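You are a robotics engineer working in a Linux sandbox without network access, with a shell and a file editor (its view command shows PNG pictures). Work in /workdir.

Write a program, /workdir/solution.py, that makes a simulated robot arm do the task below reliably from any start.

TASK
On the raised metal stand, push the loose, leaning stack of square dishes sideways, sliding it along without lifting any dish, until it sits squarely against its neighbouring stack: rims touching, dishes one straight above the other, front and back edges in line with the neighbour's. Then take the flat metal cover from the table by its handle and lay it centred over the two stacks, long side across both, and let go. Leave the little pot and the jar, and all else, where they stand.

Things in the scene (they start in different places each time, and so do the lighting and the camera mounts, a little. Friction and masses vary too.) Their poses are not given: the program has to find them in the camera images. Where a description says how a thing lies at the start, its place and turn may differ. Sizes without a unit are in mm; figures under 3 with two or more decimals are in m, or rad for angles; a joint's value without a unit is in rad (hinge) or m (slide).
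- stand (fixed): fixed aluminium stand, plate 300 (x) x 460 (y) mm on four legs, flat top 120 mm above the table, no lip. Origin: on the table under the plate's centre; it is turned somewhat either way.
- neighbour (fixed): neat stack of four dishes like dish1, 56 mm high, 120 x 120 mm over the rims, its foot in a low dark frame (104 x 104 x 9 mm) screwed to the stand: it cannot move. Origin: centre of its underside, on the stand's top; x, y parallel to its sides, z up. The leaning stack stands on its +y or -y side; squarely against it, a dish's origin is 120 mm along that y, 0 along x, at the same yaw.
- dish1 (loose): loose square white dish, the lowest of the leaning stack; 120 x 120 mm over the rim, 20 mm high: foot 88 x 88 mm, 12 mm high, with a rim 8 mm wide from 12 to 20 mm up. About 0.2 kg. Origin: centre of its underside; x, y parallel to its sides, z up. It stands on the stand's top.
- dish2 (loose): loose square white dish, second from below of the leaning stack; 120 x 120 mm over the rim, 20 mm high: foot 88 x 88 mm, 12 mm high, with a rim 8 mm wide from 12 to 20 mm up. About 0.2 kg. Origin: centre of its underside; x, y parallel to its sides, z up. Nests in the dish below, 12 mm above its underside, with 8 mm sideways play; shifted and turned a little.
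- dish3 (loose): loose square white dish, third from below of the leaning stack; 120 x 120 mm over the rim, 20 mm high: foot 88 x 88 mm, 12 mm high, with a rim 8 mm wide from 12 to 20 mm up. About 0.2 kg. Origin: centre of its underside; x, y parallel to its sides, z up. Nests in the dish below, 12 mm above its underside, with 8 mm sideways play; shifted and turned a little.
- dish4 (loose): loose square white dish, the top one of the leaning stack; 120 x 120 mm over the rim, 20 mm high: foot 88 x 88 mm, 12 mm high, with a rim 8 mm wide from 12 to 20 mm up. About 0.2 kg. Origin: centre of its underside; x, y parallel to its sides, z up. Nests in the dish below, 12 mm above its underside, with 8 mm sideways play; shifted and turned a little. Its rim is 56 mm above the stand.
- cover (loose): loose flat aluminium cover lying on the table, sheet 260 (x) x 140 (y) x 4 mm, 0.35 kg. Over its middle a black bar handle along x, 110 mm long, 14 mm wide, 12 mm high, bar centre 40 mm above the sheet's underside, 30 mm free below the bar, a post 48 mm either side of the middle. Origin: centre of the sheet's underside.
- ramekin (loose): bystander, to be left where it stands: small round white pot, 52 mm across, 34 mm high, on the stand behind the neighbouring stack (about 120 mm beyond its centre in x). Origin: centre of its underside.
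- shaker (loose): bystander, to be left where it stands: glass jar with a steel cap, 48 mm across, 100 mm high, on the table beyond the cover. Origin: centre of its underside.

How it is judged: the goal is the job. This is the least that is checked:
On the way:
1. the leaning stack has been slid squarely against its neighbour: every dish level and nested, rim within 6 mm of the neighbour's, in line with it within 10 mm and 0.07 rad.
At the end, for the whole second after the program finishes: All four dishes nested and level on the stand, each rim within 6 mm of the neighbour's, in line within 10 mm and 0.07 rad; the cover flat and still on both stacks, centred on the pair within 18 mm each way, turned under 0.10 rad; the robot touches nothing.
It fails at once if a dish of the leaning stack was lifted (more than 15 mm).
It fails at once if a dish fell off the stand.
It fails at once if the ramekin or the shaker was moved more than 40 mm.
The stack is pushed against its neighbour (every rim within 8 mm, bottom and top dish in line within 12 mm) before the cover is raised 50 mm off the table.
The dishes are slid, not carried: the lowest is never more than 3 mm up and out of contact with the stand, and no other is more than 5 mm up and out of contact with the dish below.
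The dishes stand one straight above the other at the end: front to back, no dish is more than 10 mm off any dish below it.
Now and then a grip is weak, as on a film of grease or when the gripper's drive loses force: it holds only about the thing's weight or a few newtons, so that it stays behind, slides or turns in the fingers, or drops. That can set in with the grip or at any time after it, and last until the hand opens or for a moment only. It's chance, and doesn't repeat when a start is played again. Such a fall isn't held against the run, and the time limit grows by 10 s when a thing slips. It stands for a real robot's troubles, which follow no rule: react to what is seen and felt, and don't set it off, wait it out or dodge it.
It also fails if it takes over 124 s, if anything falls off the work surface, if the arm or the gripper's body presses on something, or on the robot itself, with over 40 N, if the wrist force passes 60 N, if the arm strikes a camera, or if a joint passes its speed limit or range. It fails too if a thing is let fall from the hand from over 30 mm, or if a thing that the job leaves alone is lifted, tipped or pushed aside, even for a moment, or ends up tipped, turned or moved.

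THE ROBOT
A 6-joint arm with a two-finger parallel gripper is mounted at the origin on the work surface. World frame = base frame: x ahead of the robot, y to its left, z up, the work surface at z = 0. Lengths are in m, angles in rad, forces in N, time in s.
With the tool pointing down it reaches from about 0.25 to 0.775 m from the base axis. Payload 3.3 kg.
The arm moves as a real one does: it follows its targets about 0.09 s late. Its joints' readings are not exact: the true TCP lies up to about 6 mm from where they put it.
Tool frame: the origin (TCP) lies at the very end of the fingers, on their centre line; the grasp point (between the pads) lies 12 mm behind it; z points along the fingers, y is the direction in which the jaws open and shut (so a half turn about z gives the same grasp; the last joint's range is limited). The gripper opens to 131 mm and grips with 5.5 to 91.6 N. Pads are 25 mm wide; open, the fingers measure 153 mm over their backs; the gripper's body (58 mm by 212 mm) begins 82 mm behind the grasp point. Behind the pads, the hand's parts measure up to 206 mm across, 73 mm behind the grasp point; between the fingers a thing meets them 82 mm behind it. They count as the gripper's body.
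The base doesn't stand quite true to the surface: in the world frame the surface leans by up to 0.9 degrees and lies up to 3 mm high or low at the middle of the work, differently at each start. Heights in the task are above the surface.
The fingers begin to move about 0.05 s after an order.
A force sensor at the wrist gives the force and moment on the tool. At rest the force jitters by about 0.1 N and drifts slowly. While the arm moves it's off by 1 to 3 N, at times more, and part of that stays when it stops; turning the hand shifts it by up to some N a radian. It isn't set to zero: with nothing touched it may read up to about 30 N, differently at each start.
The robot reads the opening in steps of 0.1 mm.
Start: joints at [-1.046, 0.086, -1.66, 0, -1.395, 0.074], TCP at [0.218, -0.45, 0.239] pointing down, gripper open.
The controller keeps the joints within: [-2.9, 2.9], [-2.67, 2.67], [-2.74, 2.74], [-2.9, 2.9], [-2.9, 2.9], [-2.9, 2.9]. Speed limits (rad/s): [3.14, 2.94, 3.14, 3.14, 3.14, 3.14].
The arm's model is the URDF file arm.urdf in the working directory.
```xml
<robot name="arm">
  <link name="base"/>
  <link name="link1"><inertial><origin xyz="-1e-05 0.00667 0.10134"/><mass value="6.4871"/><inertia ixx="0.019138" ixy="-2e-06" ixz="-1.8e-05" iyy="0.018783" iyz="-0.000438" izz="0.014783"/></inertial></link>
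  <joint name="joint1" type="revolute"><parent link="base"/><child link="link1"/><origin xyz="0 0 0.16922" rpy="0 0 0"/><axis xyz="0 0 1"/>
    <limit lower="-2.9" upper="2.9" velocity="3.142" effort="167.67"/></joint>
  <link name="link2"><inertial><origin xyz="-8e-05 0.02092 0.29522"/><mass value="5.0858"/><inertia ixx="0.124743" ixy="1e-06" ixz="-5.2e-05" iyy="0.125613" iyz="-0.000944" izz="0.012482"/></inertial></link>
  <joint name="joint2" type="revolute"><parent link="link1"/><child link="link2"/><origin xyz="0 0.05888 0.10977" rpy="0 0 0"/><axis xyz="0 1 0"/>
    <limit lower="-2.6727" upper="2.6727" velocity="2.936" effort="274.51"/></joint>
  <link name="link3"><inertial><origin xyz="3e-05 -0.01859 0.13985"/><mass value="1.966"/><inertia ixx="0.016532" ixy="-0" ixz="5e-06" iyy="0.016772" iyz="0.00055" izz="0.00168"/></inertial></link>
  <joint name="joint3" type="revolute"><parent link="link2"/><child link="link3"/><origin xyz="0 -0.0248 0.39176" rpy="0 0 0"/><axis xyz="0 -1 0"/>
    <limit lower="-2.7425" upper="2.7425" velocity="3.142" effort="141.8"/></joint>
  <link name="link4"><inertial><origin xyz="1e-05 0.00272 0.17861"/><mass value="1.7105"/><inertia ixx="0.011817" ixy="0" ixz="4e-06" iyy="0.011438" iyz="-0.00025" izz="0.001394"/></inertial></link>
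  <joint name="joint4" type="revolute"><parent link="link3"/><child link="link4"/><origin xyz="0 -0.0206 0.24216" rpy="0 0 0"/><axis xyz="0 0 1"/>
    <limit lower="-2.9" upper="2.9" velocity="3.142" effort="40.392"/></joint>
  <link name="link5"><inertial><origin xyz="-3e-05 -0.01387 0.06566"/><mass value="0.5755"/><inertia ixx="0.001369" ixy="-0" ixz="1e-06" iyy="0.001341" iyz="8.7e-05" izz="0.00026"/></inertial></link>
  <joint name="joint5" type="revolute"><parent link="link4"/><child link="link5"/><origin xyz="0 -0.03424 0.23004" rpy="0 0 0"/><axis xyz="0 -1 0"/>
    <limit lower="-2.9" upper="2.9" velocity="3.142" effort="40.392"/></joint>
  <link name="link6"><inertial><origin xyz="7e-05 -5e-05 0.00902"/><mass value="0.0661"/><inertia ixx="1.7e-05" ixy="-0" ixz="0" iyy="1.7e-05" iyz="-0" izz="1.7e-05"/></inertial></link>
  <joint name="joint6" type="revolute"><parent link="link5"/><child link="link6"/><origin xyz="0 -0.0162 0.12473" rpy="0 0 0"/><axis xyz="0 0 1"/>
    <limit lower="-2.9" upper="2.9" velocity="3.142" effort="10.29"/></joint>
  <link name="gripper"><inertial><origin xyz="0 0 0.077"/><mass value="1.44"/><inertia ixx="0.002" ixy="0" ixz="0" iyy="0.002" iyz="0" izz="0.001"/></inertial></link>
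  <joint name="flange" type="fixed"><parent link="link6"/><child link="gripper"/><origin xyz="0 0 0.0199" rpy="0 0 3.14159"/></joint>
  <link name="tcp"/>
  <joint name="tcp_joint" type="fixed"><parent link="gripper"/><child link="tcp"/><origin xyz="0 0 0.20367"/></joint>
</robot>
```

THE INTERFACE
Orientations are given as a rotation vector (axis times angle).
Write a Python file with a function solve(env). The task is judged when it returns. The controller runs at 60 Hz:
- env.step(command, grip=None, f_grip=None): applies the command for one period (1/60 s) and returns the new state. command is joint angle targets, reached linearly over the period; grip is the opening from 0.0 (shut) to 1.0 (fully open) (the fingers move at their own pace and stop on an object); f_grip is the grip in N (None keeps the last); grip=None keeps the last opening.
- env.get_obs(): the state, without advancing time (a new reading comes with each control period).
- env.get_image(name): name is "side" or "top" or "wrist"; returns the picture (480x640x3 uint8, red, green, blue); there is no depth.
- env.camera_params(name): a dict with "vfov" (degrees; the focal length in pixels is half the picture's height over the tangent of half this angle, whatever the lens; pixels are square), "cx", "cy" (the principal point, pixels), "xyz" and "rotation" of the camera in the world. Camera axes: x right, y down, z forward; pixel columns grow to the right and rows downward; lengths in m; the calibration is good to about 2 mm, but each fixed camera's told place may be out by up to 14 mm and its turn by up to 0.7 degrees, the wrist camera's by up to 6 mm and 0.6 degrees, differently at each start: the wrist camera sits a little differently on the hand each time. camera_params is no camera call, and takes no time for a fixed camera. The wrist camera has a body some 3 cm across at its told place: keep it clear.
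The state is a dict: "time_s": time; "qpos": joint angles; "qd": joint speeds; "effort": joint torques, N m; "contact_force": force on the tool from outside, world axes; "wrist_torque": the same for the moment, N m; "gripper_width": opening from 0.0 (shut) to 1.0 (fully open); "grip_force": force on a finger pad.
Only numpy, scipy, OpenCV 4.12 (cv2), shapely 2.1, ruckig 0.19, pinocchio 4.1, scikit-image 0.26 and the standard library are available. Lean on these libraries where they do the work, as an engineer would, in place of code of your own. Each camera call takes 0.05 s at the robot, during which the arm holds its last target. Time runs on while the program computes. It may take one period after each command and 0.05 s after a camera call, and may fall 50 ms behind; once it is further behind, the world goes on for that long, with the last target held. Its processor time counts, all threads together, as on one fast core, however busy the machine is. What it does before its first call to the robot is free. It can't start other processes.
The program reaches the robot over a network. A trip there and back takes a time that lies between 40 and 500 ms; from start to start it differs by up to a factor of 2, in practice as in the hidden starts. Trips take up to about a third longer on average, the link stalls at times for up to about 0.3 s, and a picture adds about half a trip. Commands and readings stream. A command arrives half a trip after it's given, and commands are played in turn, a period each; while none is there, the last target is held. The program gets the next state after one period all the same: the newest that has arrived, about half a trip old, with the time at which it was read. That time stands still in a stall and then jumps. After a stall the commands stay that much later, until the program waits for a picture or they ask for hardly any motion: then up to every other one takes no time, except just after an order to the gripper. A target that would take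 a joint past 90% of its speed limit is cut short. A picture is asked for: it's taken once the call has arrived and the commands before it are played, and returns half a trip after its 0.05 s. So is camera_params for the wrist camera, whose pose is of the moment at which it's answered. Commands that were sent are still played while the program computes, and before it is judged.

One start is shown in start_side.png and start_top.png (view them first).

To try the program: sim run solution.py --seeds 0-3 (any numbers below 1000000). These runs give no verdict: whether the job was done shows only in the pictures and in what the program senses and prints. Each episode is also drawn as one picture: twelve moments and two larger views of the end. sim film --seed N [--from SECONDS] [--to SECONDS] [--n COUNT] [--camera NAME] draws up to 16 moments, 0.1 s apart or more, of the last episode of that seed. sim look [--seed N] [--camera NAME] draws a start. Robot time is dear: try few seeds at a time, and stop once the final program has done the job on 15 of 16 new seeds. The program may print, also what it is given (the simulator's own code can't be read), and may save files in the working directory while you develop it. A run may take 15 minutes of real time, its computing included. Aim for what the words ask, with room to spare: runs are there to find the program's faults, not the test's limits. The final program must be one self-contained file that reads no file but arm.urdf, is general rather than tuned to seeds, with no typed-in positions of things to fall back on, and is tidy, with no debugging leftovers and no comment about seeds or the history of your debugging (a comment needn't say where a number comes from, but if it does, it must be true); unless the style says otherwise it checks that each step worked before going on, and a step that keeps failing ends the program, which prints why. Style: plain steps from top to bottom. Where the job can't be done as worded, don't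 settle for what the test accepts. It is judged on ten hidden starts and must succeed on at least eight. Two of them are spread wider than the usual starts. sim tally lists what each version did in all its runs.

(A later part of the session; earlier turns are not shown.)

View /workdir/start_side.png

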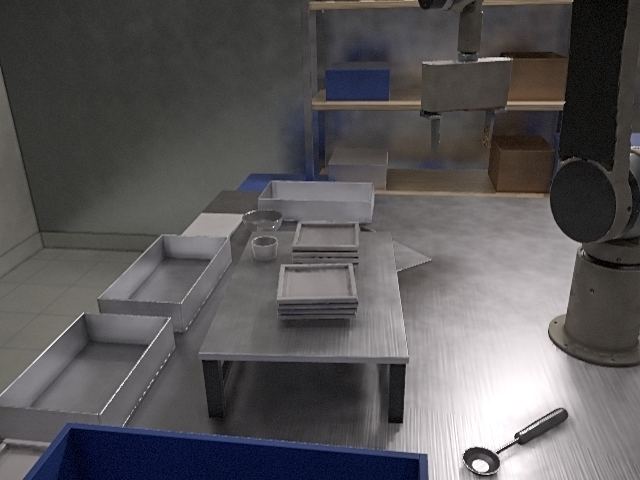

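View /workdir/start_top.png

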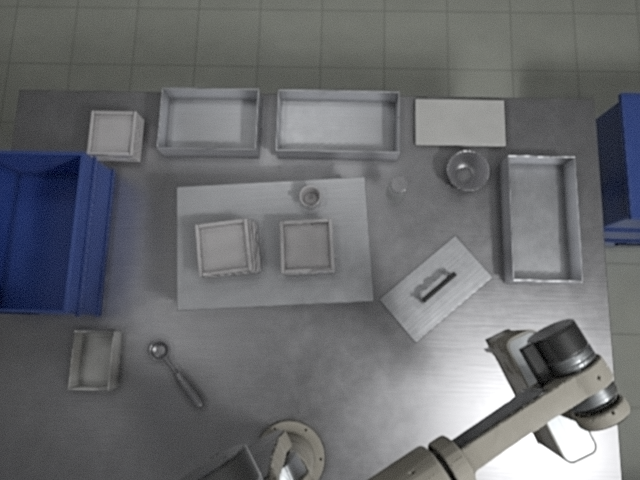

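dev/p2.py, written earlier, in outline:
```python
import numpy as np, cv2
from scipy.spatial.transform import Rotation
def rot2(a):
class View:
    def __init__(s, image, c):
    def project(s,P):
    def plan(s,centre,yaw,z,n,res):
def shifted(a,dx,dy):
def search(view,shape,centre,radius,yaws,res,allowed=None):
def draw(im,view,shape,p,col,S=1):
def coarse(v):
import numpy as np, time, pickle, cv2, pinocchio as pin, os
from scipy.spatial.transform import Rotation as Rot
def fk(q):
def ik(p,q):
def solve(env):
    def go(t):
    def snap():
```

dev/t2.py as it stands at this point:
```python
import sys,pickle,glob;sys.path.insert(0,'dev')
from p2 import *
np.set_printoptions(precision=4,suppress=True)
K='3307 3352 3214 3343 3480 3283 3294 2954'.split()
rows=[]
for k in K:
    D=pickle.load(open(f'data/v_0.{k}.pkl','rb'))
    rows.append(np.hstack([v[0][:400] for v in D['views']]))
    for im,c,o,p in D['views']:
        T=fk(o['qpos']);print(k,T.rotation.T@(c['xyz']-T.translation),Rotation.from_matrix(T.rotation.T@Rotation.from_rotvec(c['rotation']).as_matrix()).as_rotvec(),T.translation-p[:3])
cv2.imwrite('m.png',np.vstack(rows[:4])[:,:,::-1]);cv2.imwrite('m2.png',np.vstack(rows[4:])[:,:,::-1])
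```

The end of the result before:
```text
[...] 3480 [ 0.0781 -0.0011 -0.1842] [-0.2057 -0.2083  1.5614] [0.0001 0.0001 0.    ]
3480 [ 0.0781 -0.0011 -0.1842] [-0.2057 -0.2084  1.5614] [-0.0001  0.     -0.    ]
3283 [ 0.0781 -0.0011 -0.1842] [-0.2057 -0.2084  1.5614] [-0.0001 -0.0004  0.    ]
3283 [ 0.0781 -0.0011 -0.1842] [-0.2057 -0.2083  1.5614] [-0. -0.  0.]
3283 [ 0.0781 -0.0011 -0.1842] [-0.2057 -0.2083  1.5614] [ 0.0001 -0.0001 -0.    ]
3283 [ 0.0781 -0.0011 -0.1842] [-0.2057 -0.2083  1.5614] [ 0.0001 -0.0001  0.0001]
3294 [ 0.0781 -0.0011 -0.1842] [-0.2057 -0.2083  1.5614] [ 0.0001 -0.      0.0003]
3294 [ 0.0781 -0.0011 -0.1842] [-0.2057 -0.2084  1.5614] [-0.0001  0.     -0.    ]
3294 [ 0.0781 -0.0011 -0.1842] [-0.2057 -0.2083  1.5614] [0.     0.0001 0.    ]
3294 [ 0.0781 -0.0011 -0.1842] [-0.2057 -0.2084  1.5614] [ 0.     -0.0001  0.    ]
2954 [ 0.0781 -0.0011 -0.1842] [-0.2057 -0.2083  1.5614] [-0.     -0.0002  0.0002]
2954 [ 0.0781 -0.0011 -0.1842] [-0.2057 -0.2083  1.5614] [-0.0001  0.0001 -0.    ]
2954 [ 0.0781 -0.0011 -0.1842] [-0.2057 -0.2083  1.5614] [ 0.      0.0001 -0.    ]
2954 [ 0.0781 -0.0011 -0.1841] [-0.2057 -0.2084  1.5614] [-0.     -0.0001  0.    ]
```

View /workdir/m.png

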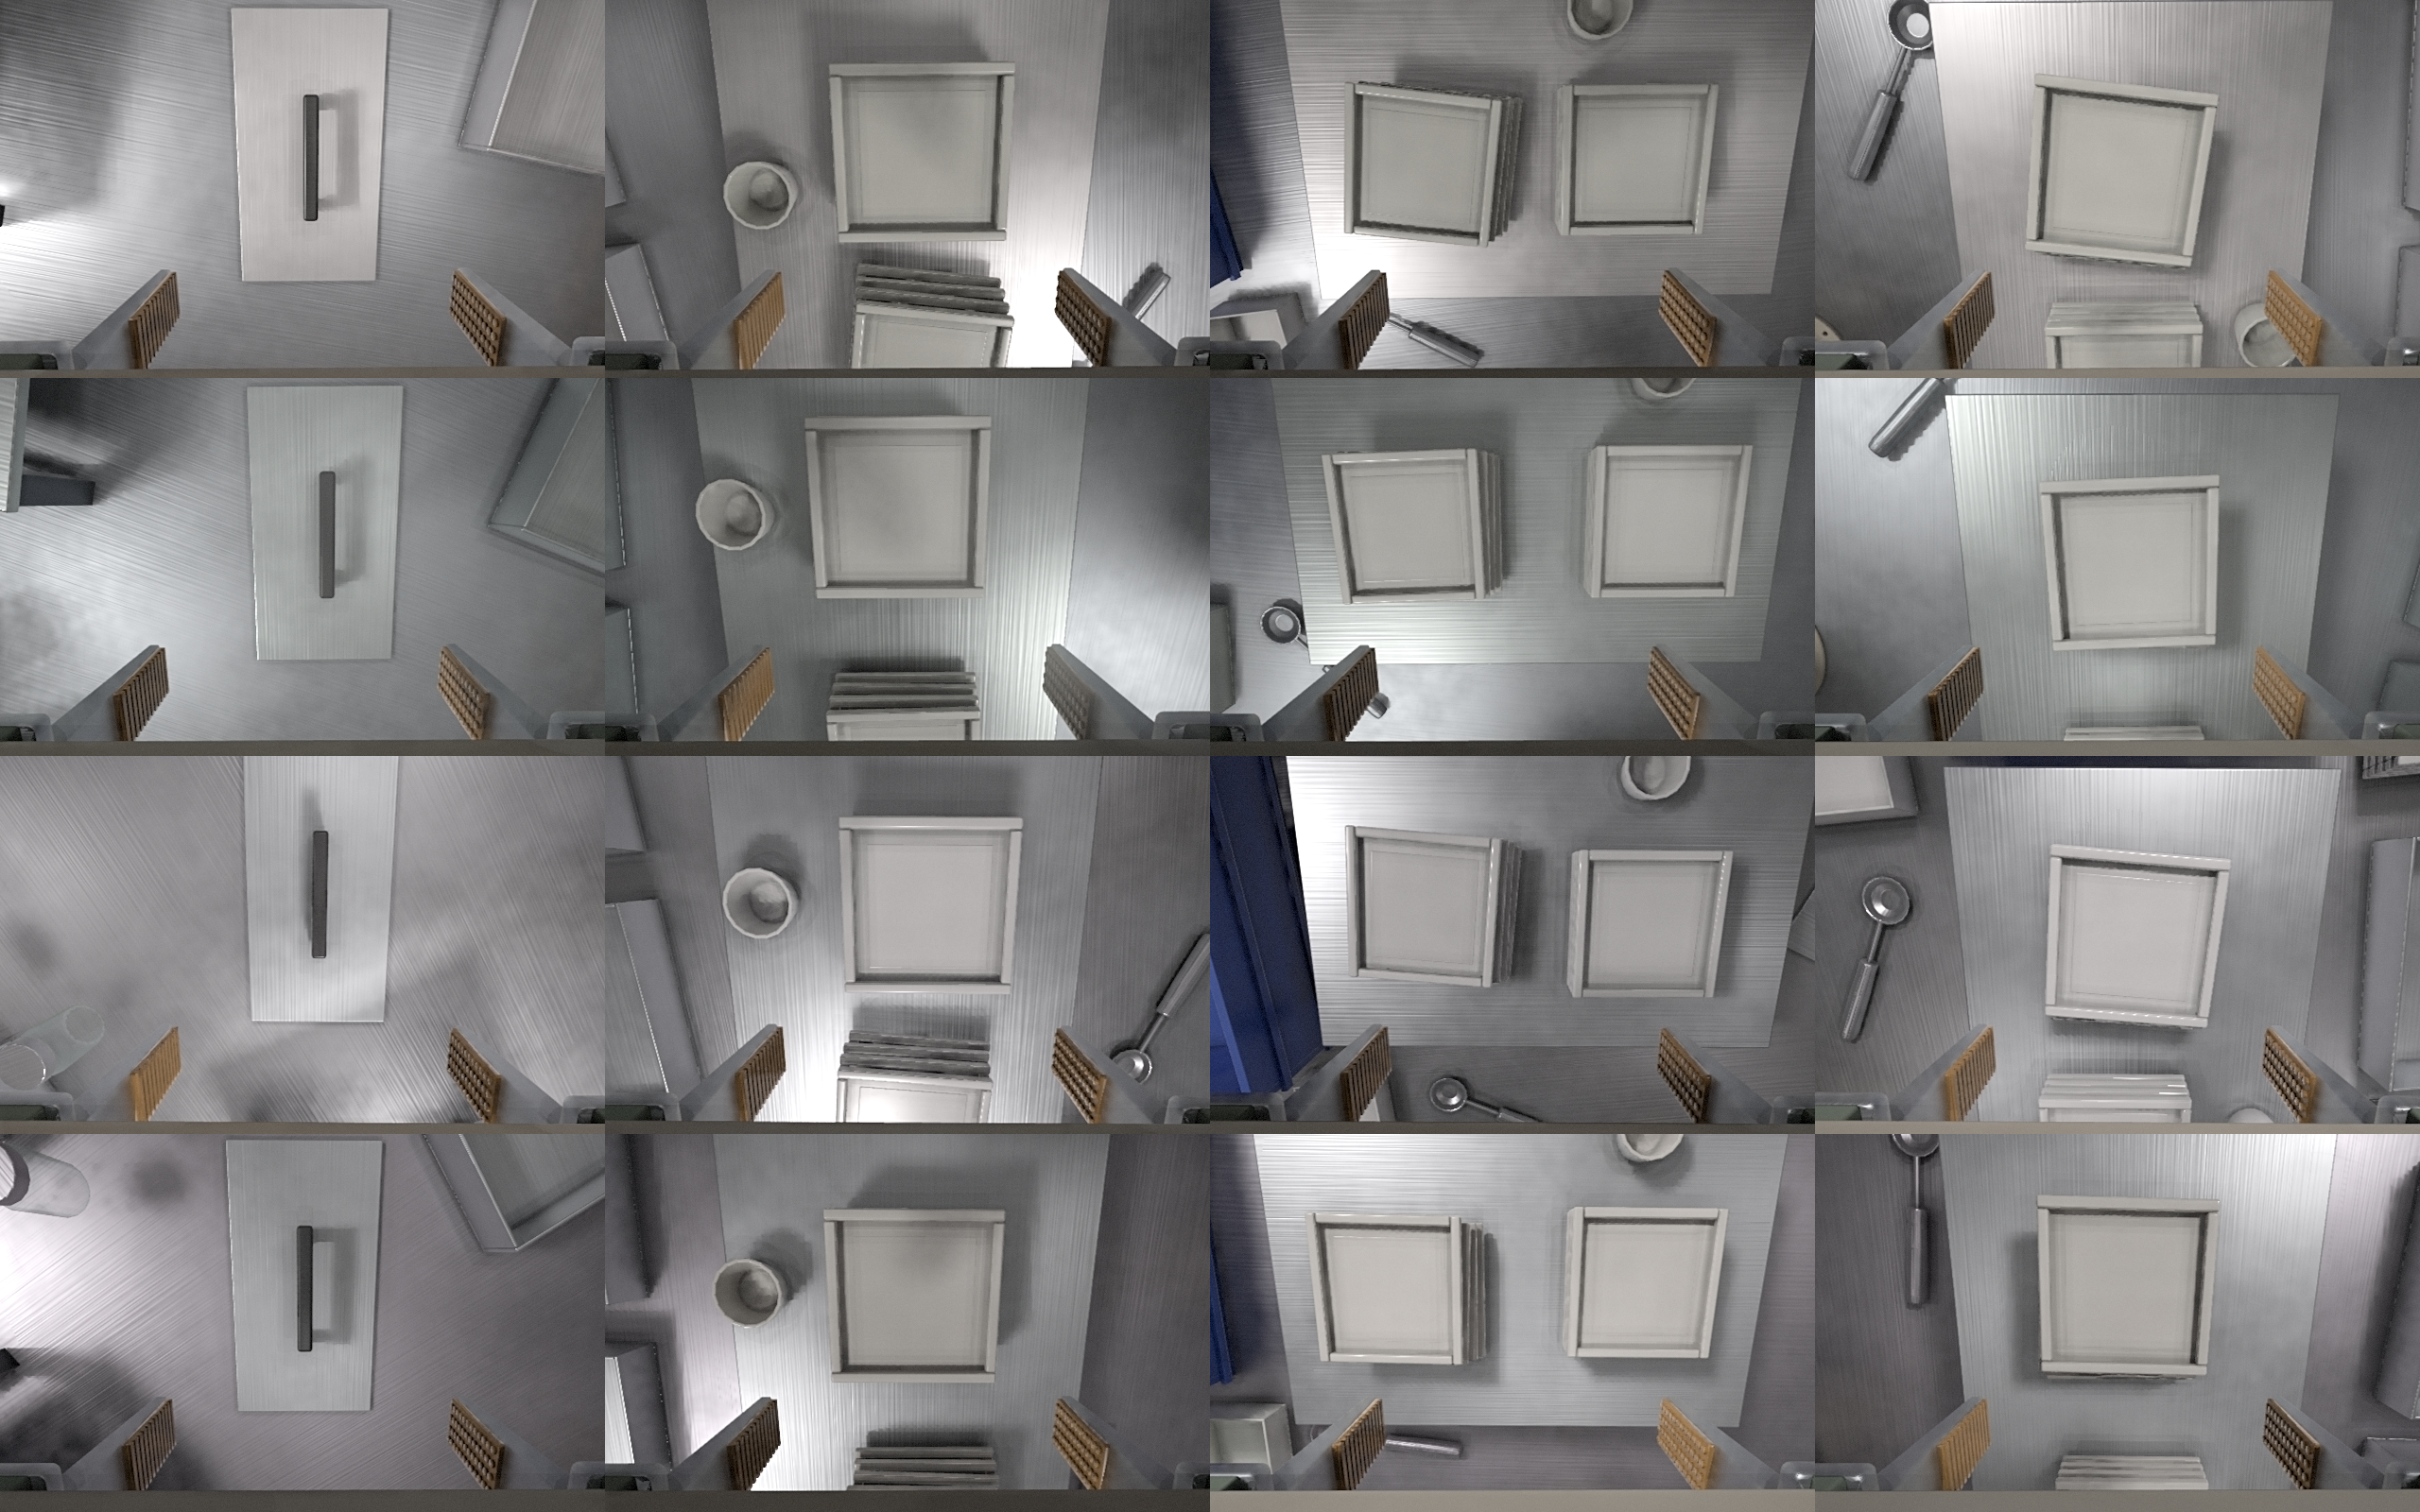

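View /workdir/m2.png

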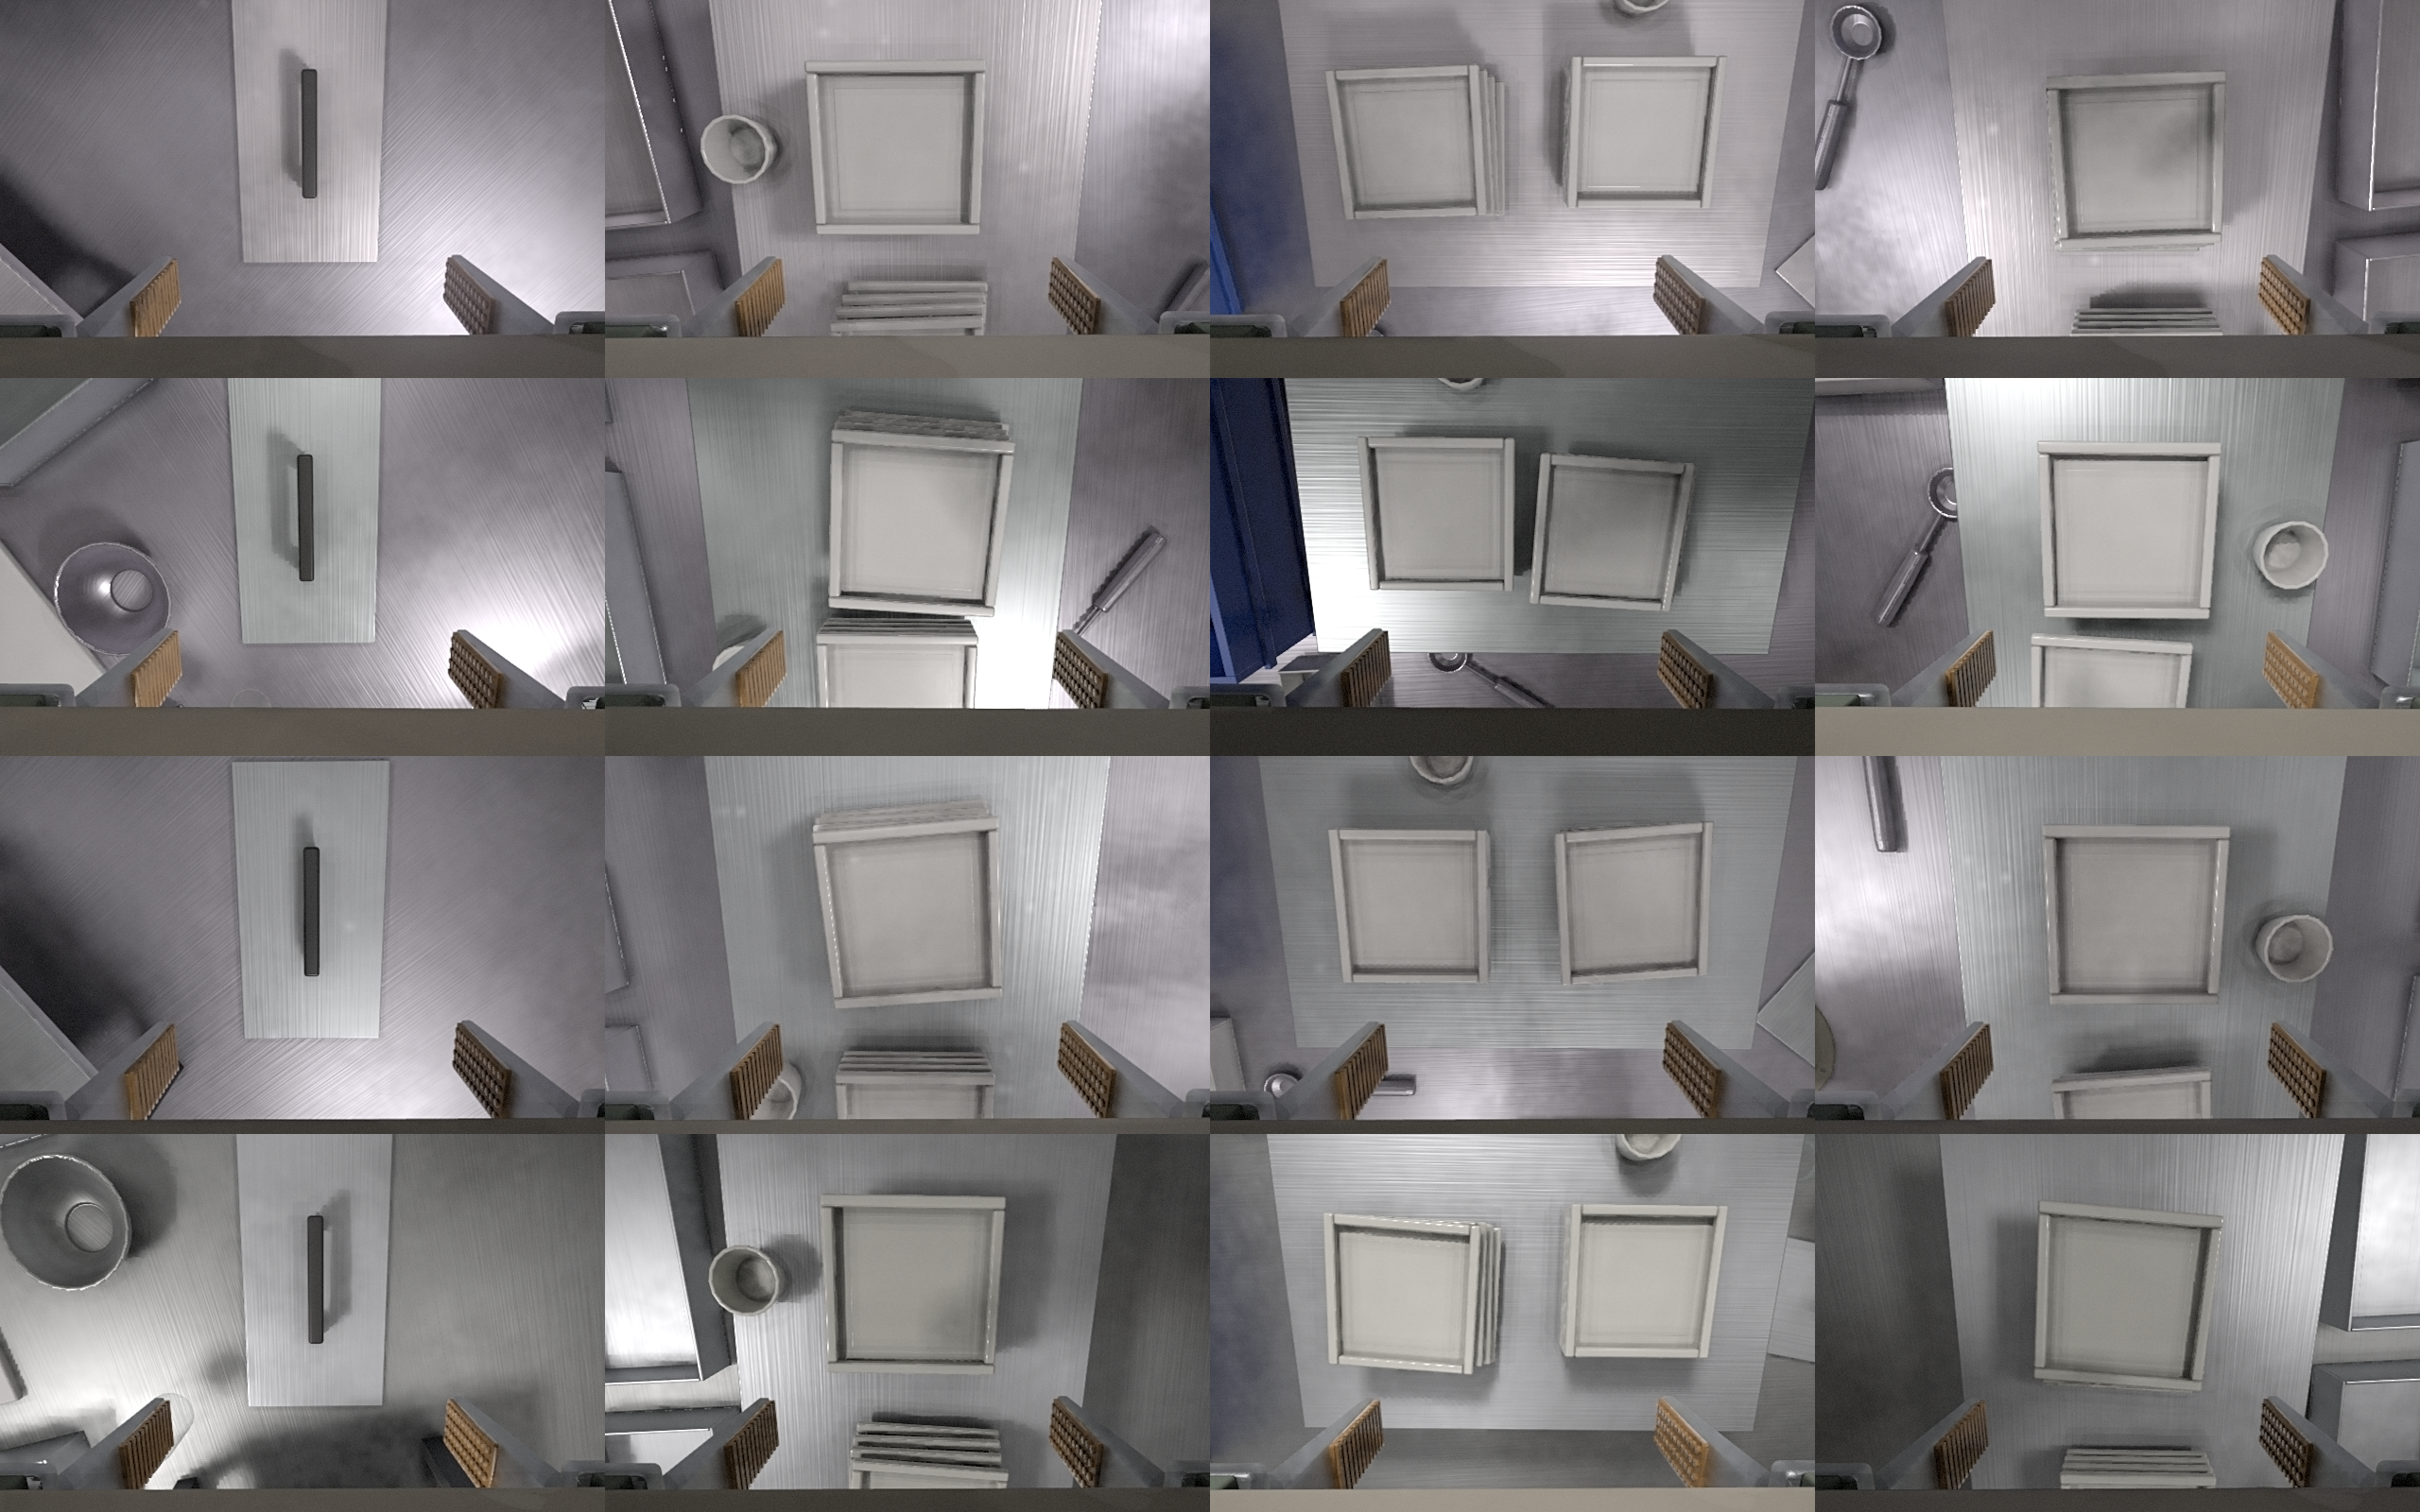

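```bash
cd /workdir; cat > solution.py <<'E'
"""Slide a leaning stack of dishes against its neighbour, then lay the cover on both.

A pose is (x, y, z, yaw, pitch, roll) in the world; for the hand, zero pitch and roll
means pointing straight down, and yaw is the direction of the tool's x axis.
"""
from collections import namedtuple

import cv2
import numpy as np
import pinocchio as pin
from scipy.ndimage import gaussian_filter1d
from scipy.optimize import least_squares
from scipy.spatial.transform import Rotation

cv2.setNumThreads(1)

# Sizes of the things and of the hand, in m.
STAND_HEIGHT = 0.120
DISH = 0.120
STACK_HEIGHT = 0.056
DISH_PLAY = 0.008
POT_RADIUS, POT_HEIGHT, POT_BEHIND = 0.026, 0.034, 0.120
BAR_WIDTH = 0.014
FULL_OPENING = 0.131
HALF_PAD = 0.0125

# A thing is seen as level rectangles about its origin. `brighter` is 1 if the inside is
# brighter than the outside, -1 if darker, 0 if either; `contrast` is that of a fair edge.
Outline = namedtuple("Outline", "x y z brighter contrast")
STAND_SHAPE = [Outline(0.300, 0.460, STAND_HEIGHT, 0, 0.06)]
STACK_SHAPE = [Outline(DISH, DISH, STACK_HEIGHT, 0, 0.10),
               Outline(0.104, 0.104, STACK_HEIGHT, -1, 0.05)]
COVER_SHAPE = [Outline(0.260, 0.140, 0.004, 0, 0.06),
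               Outline(0.110, BAR_WIDTH, 0.046, -1, 0.30)]


class Failure(Exception):
    """A step did not work and cannot be put right."""


# ---------------------------------------------------------------- geometry

def frame(pose):
    return pin.SE3(pin.rpy.rpyToMatrix(pose[5], pose[4], pose[3]), np.array(pose[:3], float))


def pose_of(placement):
    return np.r_[placement.translation, pin.rpy.matrixToRpy(placement.rotation)[::-1]]


def level(pose):
    return np.r_[pose[:4], 0.0, 0.0]


def offset(pose, x=0.0, y=0.0, z=0.0, turn=0.0):
    """The pose shifted along its own axes and turned about the vertical."""
    return np.r_[frame(pose).act(np.array([x, y, z], float)), pose[3] + turn, pose[4:]]


def at_height(pose, z):
    return np.r_[pose[:2], z, pose[3:]]


def relative(pose, base):
    return pose_of(frame(base).actInv(frame(pose)))


def wrap(angle, period):
    return (angle + period / 2) % period - period / 2


def transform(placement, points):
    return points @ placement.rotation.T + placement.translation


# ---------------------------------------------------------------- vision

class View:
    """A picture, as log brightness, with the camera's placement. For the wrist camera
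    `hand` is the hand's placement, and only the rows above the fingers are used."""

    def __init__(self, image, params, camera, hand=None):
        grey = cv2.cvtColor(image, cv2.COLOR_RGB2GRAY).astype(np.float32)
        self.light = np.log(grey + 20)
        focal = len(image) / 2 / np.tan(np.radians(params["vfov"]) / 2)
        self.K = np.array([[focal, 0, params["cx"]], [0, focal, params["cy"]], [0, 0, 1]])
        self.camera, self.hand = camera, hand
        self.size = np.array([image.shape[1], len(image) * (1.0 if hand is None else 0.56)])

    def project(self, points):
        pixels = transform(self.camera.inverse(), points) @ self.K.T
        return pixels[..., :2] / pixels[..., 2:]

    def sample(self, points):
        pixels = self.project(points).astype(np.float32)
        return cv2.remap(self.light, pixels, None, cv2.INTER_LINEAR, borderMode=cv2.BORDER_REPLICATE)

    def plan(self, pose, z, half, cell):
        """The picture redrawn on a square grid in the plane z of the pose."""
        plane = self.camera.actInv(frame(offset(pose, -half * cell, -half * cell, z)))
        warp = self.K @ np.c_[plane.rotation[:, :2] * cell, plane.translation]
        return cv2.warpPerspective(self.light, warp, (2 * half + 1,) * 2,
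                                   flags=cv2.INTER_LINEAR | cv2.WARP_INVERSE_MAP,
                                   borderMode=cv2.BORDER_REPLICATE)


def told_placement(params):
    return pin.SE3(Rotation.from_rotvec(params["rotation"]).as_matrix(), np.array(params["xyz"], float))


def search(view, shape, guess, radius, turns, cell):
    """Try the shape at every place and turn near the guess. Returns the best score
    (0 to 1: how much of its outline lies on edges) and the pose that gave it."""
    half = int((radius + max(max(o.x, o.y) for o in shape) / 2) / cell) + 4
    reach = int(radius / cell)
    steps = np.arange(-reach, reach + 1) * cell
    best = (-1.0, guess)
    for turn in turns:
        pose = offset(guess, turn=turn)
        score = 0.0
        for outline in shape:
            plan = view.plan(pose, outline.z, half, cell)
            for axis, (across, along) in enumerate([(outline.x, outline.y), (outline.y, outline.x)]):
                length = int(0.9 * along / cell) | 1
                order = 1 - 2 * axis
                slope = cv2.Sobel(plan, cv2.CV_32F, 1 - axis, axis, scale=0.25)
                slope = cv2.blur(slope, (1, min(length, 7))[::order])
                for side in (-1, 1):
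                    edge = np.maximum(-side * outline.brighter * slope, 0) if outline.brighter else abs(slope)
                    edge = cv2.blur(edge / (edge + outline.contrast), (1, length)[::order])
                    centre = (half + side * across / 2 / cell, half)[::order]
                    score = score + cv2.getRectSubPix(edge, (len(steps),) * 2, centre) / (4 * len(shape))
        row, column = np.unravel_index(score.argmax(), score.shape)
        if score[row, column] > best[0]:
            best = (float(score[row, column]), offset(pose, steps[column], steps[row]))
    return best


Edges = namedtuple("Edges", "view rays normals distances heights")


def find_edges(view, shape, pose, reach):
    """Points on the picture's edges within `reach` of the shape's outline, as camera rays,
    each with the line of the shape it belongs to."""
    across = np.linspace(-reach, reach, 33)
    step = across[1] - across[0]
    found = []
    for outline in shape:
        for normal in np.array([[1, 0, 0], [-1, 0, 0], [0, 1, 0], [0, -1, 0]]):
            tangent = np.array([-normal[1], normal[0], 0])
            distance, length = (outline.x / 2, outline.y) if normal[0] else (outline.y / 2, outline.x)
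            pieces = int(np.clip(length / 0.018, 2, 8))
            for along in np.linspace(-0.4 * length, 0.4 * length, pieces * 12).reshape(pieces, 12):
                patch = transform(frame(pose), (distance + across)[:, None, None] * normal
                                  + along[:, None] * tangent + [0, 0, outline.z])
                pixels = view.project(patch)
                if (pixels < 2).any() or (pixels > view.size - 3).any():
                    continue
                slope = gaussian_filter1d(view.sample(patch).mean(1), 0.0006 / step, order=1, mode="nearest")
                edge = -outline.brighter * slope if outline.brighter else abs(slope)
                i = edge.argmax()
                if 1 < i < len(edge) - 2 and edge[i] / step * 0.002 > 0.25 * outline.contrast:
                    before, peak, after = edge[i - 1:i + 2]
                    shift = 0.5 * (before - after) / (before - 2 * peak + after)
                    point = patch[i].mean(0) + shift * (patch[i + 1] - patch[i]).mean(0)
                    found.append(np.r_[view.camera.actInv(point), normal, distance, outline.z])
    found = np.reshape(found, (-1, 8))
    return Edges(view, found[:, :3], found[:, 3:6], found[:, 6], found[:, 7])


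def edge_errors(edges, pose, camera):
    """How far, in mm, each edge point lies from its line with the thing at the pose."""
    eye = frame(pose).actInv(camera)
    rays = edges.rays @ eye.rotation.T
    points = eye.translation + rays * ((edges.heights - eye.translation[2]) / rays[:, 2])[:, None]
    return 1000 * ((points * edges.normals).sum(1) - edges.distances)


def fit(view, shape, guess, tilt=0.01, reaches=(0.004, 0.003)):
    """Refine a pose on the edges in one view; `tilt` is how far it may lean from the guess.
    Returns the pose, the edge points, and how many of those agree with it."""
    spread = np.array([0.02, 0.02, 0.02, 0.1, tilt, tilt])
    pose = guess
    for reach in reaches:
        edges = find_edges(view, shape, pose, reach)
        pose = least_squares(lambda p: np.r_[edge_errors(edges, p, view.camera), (p - guess) / spread],
                             pose, x_scale=spread, loss="soft_l1", f_scale=0.5, max_nfev=15).x
    return pose, edges, int((abs(edge_errors(edges, pose, view.camera)) < 1.5).sum())


def calibrate(mount, poses, sightings):
    """Solve for the wrist camera's true mount and the things' poses together, from
    sightings (index of the thing, edges) made with the hand at different turns."""
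    spread = np.r_[[0.004] * 3, [0.007] * 3, [0.02, 0.02, 0.02, 0.1, 0.01, 0.01] * len(poses)]

    def unpack(v):
        change = v * spread
        return mount * frame(change[:6]), np.array(poses) + change[6:].reshape(-1, 6)

    def errors(v):
        new_mount, new_poses = unpack(v)
        return np.concatenate([edge_errors(edges, new_poses[i], edges.view.hand * new_mount)
                               for i, edges in sightings] + [v])

    solution = least_squares(errors, np.zeros(len(spread)), loss="soft_l1", max_nfev=25)
    return *unpack(solution.x), float(np.median(abs(solution.fun)))


def find_pot(view, stack):
    """The best score for the pot's round rim behind the stack, and the pot's place."""
    angles = np.linspace(0, 2 * np.pi, 32, endpoint=False)
    ring = np.c_[np.cos(angles), np.sin(angles), 0 * angles]
    steps = np.arange(-0.036, 0.037, 0.002)
    centres = transform(frame(stack), np.array([[POT_BEHIND + x, y, POT_HEIGHT] for x in steps for y in steps]))
    inner, rim, outer = (view.sample(centres[:, None] + r * ring) for r in POT_RADIUS + np.array([-0.007, -0.002, 0.003]))
    ridge = np.clip(rim - inner, -0.2, 0.2) + np.clip(rim - outer, -0.2, 0.2)
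    score = ridge.mean(1)
    return float(score.max()), centres[score.argmax()]
E
cat > dev/t3.py <<'E'
import sys,pickle,time;sys.path[:0]=['.','dev']
from solution import *
from p2 import fk
np.set_printoptions(precision=4,suppress=True,linewidth=170)
K='3307 3352 3214 3343 3480 3283 3294 2954'.split()
def show(im,v,e,pose,S=2):
    err=edge_errors(e,pose,v.camera);u=e.rays@v.K.T;u=u[:,:2]/u[:,2:]
    for p,r in zip(u,err):cv2.circle(im,tuple(np.round(((p+.5)*S-.5)*16).astype(int)),24,(0,255,0) if abs(r)<1.5 else (0,0,255),-1,cv2.LINE_AA,4)
if __name__=='__main__':
  tiles=[]
  for k in K:
    D=pickle.load(open(f'data/v_0.{k}.pkl','rb'));t=time.process_time()
    st,a,b,cv=[x[1] for x in D['coarse']]
    P=[np.r_[s[:2],.12,s[2],0,0] for s in(a,b)]
    top=View(*D['top'],told_placement(D['top'][1]))
    print(k,'pot',[round(find_pot(top,np.r_[p[:3],st[2],0,0])[0],3) for p in P])
    V=[]
    for im,c,o,p in D['views']:
        v=View(im,c,told_placement(c),fk(o['qpos']));v.size[1]=300;V.append(v)
    mount=V[0].hand.actInv(V[0].camera);S=[]
    for vi,i in[(1,0),(2,0),(2,1),(3,1)]:
        s,g=search(V[vi],STACK_SHAPE,P[i],.035,np.arange(-.08,.081,.02),.0012)
        p,e,n=fit(V[vi],STACK_SHAPE,g);S.append((i,e));print('  ',round(s,2),p,n,len(e.rays))
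    m,Q,r=calibrate(mount,P,S);print('  mount',pose_of(mount.actInv(m)),r,time.process_time()-t);print(Q)
    for v in V:v.camera=v.hand*m
    s,g=search(V[0],COVER_SHAPE,np.r_[cv[:2],0,cv[2],0,0],.04,np.arange(-.08,.081,.02),.0015);p,e,n=fit(V[0],COVER_SHAPE,g,.3);print('  cover',s,p,n,len(e.rays))
    im=cv2.resize(D['views'][2][0][:,:,::-1],None,fx=2,fy=2,interpolation=cv2.INTER_CUBIC)
    for i,e in S[1:3]:show(im,V[2],e,Q[i])
    tiles.append(im[80:560,200:1160])
  cv2.imwrite('m.png',np.vstack([np.hstack(tiles[i:i+2]) for i in range(0,8,2)]))
E
python3 dev/t3.py
```

View /workdir/m.png

```text
3307 pot [0.318, 0.053]
   0.67 [ 0.4282  0.036   0.1231 -0.1155  0.0005  0.0003] 44 44
   0.72 [ 0.4234  0.0299  0.121  -0.113   0.0004  0.0013] 44 44
   0.63 [ 0.4408  0.2025  0.1269 -0.238  -0.0004  0.0037] 43 44
   0.64 [ 0.4466  0.1983  0.124  -0.2335  0.0007  0.0011] 44 44
  mount [-0.0038 -0.004  -0.0005 -0.001   0.0077  0.0034] 0.3742972673928882 0.15451675899999984
[[ 0.4293  0.0309  0.1222 -0.112  -0.0001  0.0035]
 [ 0.4456  0.2041  0.124  -0.2331  0.0032  0.0129]]
  cover 0.6671318411827087 [ 0.3985 -0.3971 -0.0028  0.2003 -0.0001  0.0133] 39 39
3352 pot [0.334, 0.064]
   0.72 [ 0.4546 -0.0381  0.1194  0.106  -0.      0.0004] 44 44
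   0.71 [ 0.4461 -0.0392  0.1188  0.1061  0.0038 -0.0007] 43 44
   0.71 [ 0.421   0.169   0.1213  0.1296  0.0012 -0.0023] 44 44
   0.76 [0.4237 0.1622 0.1193 0.1379 0.0002 0.0005] 44 44
  mount [0.0015 0.0012 0.0002 0.0038 0.0055 0.0185] 0.43867232792572586 0.14924891699999998
[[ 0.4515 -0.0427  0.1191  0.1021  0.0019 -0.0047]
 [ 0.4264  0.1667  0.1187  0.133   0.0019  0.0035]]
  cover 0.6218507289886475 [ 0.3761 -0.3914 -0.0022  0.3643 -0.0009  0.0045] 39 39
3214 pot [0.22, 0.034]
   0.71 [ 0.4677  0.135   0.1177 -0.1061  0.0001 -0.0006] 39 44
   0.7 [ 0.4629  0.1263  0.1192 -0.1082 -0.0004  0.0005] 44 44
   0.68 [ 0.4949  0.3082  0.1197 -0.1865  0.0023  0.    ] 42 44
   0.74 [ 0.5027  0.305   0.1196 -0.1829 -0.0002  0.0015] 44 44
  mount [-0.0019 -0.0048 -0.001  -0.0127 -0.0026  0.0034] 0.4031753178647471 0.15150338000000008
[[ 0.4704  0.1287  0.1177 -0.095  -0.0014  0.0003]
 [ 0.5001  0.3114  0.1192 -0.1728  0.0048  0.0042]]
  cover 0.48831668496131897 [ 0.399  -0.2323 -0.0093  1.045  -0.0211  0.0026] 38 39
3343 pot [0.175, 0.03]
   0.69 [ 0.4705  0.0336  0.1179  0.0166 -0.0009  0.0008] 44 44
   0.74 [0.4681 0.0304 0.1172 0.0138 0.     0.001 ] 44 44
   0.72 [ 0.4587  0.2382  0.1201  0.0006 -0.002   0.0041] 42 44
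   0.73 [ 0.4611  0.2376  0.1181 -0.0012  0.0005  0.0009] 44 44
  mount [-0.0019 -0.0002 -0.0002 -0.0076  0.004   0.0064] 0.3706564481096054 0.138621224
[[ 0.4716  0.0316  0.1176  0.0229 -0.0028  0.0017]
 [ 0.46    0.2401  0.1183  0.0082 -0.0021  0.0122]]
  cover 0.6243970990180969 [ 0.5038 -0.3752 -0.0052  2.5659  0.0097 -0.0167] 39 39
3480 pot [0.264, 0.036]
   0.61 [ 0.5189  0.0007  0.1134 -0.0969 -0.     -0.0006] 44 44
   0.61 [ 0.5174 -0.0016  0.1151 -0.0986  0.0024  0.0017] 43 44
   0.63 [ 0.529   0.188   0.1148 -0.0682  0.0008  0.0004] 44 44
   0.6 [ 0.5315  0.1879  0.1142 -0.0571  0.0017 -0.0005] 42 44
  mount [-0.001   0.0004 -0.0003 -0.0049 -0.0004  0.0058] 0.5568243716722634 0.1489427270000001
[[ 0.5198 -0.0008  0.1144 -0.0939  0.0027 -0.0016]
 [ 0.5302  0.1896  0.1147 -0.0574  0.0059  0.0027]]
  cover 0.5259206295013428 [ 0.35   -0.3589 -0.0068  2.3298 -0.0155  0.0053] 39 39
3283 pot [0.04, 0.287]
   0.77 [ 0.4469  0.1599  0.1178 -0.1151 -0.0004  0.0011] 44 44
   0.8 [ 0.4518  0.1602  0.1186 -0.1139  0.0004  0.0008] 44 44
   0.73 [ 0.4736  0.2956  0.1207 -0.0619 -0.0002  0.0014] 43 44
   0.72 [ 0.4736  0.3011  0.1182 -0.0612  0.0006  0.0007] 44 44
  mount [-0.0027  0.0037  0.0006 -0.0018  0.0014  0.0033] 0.27056351714695864 0.15436804999999998
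[[ 0.4494  0.1624  0.1183 -0.1125  0.0005 -0.001 ]
 [ 0.4709  0.2989  0.1192 -0.0585  0.0019  0.0104]]
  cover 0.5203508138656616 [ 0.5286 -0.3613 -0.0114  1.0174 -0.0115  0.0122] 39 39
3294 pot [0.03, 0.324]
   0.52 [ 0.4302 -0.0269  0.1246  0.0493  0.0003 -0.0001] 42 43
   0.56 [ 0.4285 -0.032   0.1244  0.0524  0.0012  0.0004] 44 44
   0.56 [ 0.4314  0.1429  0.1273 -0.0406 -0.0002  0.0017] 43 44
   0.53 [ 0.4378  0.144   0.1245 -0.0296  0.0005  0.0007] 44 44
  mount [-0.0032  0.004   0.0012 -0.0037  0.0017  0.0234] 0.5270853222038228 0.15146988699999975
[[ 0.4329 -0.0296  0.1235  0.0541  0.0005 -0.0022]
 [ 0.4348  0.1471  0.1242 -0.0285  0.0013  0.0137]]
  cover 0.679068386554718 [ 0.3312 -0.3715 -0.0004  2.4884  0.0157  0.0016] 33 33
2954 pot [0.23, 0.042]
   0.74 [ 0.5472 -0.0345  0.1201 -0.0695  0.0014  0.0006] 41 44
   0.7 [ 0.5427 -0.0344  0.121  -0.0641  0.0016  0.0028] 44 44
   0.73 [ 0.5425  0.1586  0.1242 -0.1357 -0.0016  0.0033] 43 44
   0.61 [ 0.546   0.1554  0.1225 -0.1275 -0.0005 -0.0008] 42 44
  mount [-0.      0.0062  0.001   0.0084  0.0021  0.0298] 0.41452051443162385 0.15146604800000008
[[ 0.5457 -0.0368  0.1198 -0.0753  0.0017 -0.0031]
 [ 0.5472  0.158   0.1219 -0.1371 -0.0039  0.0099]]
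  cover 0.6016225814819336 [ 0.4757 -0.3573 -0.0051  1.3205  0.0061  0.0045] 39 39
```

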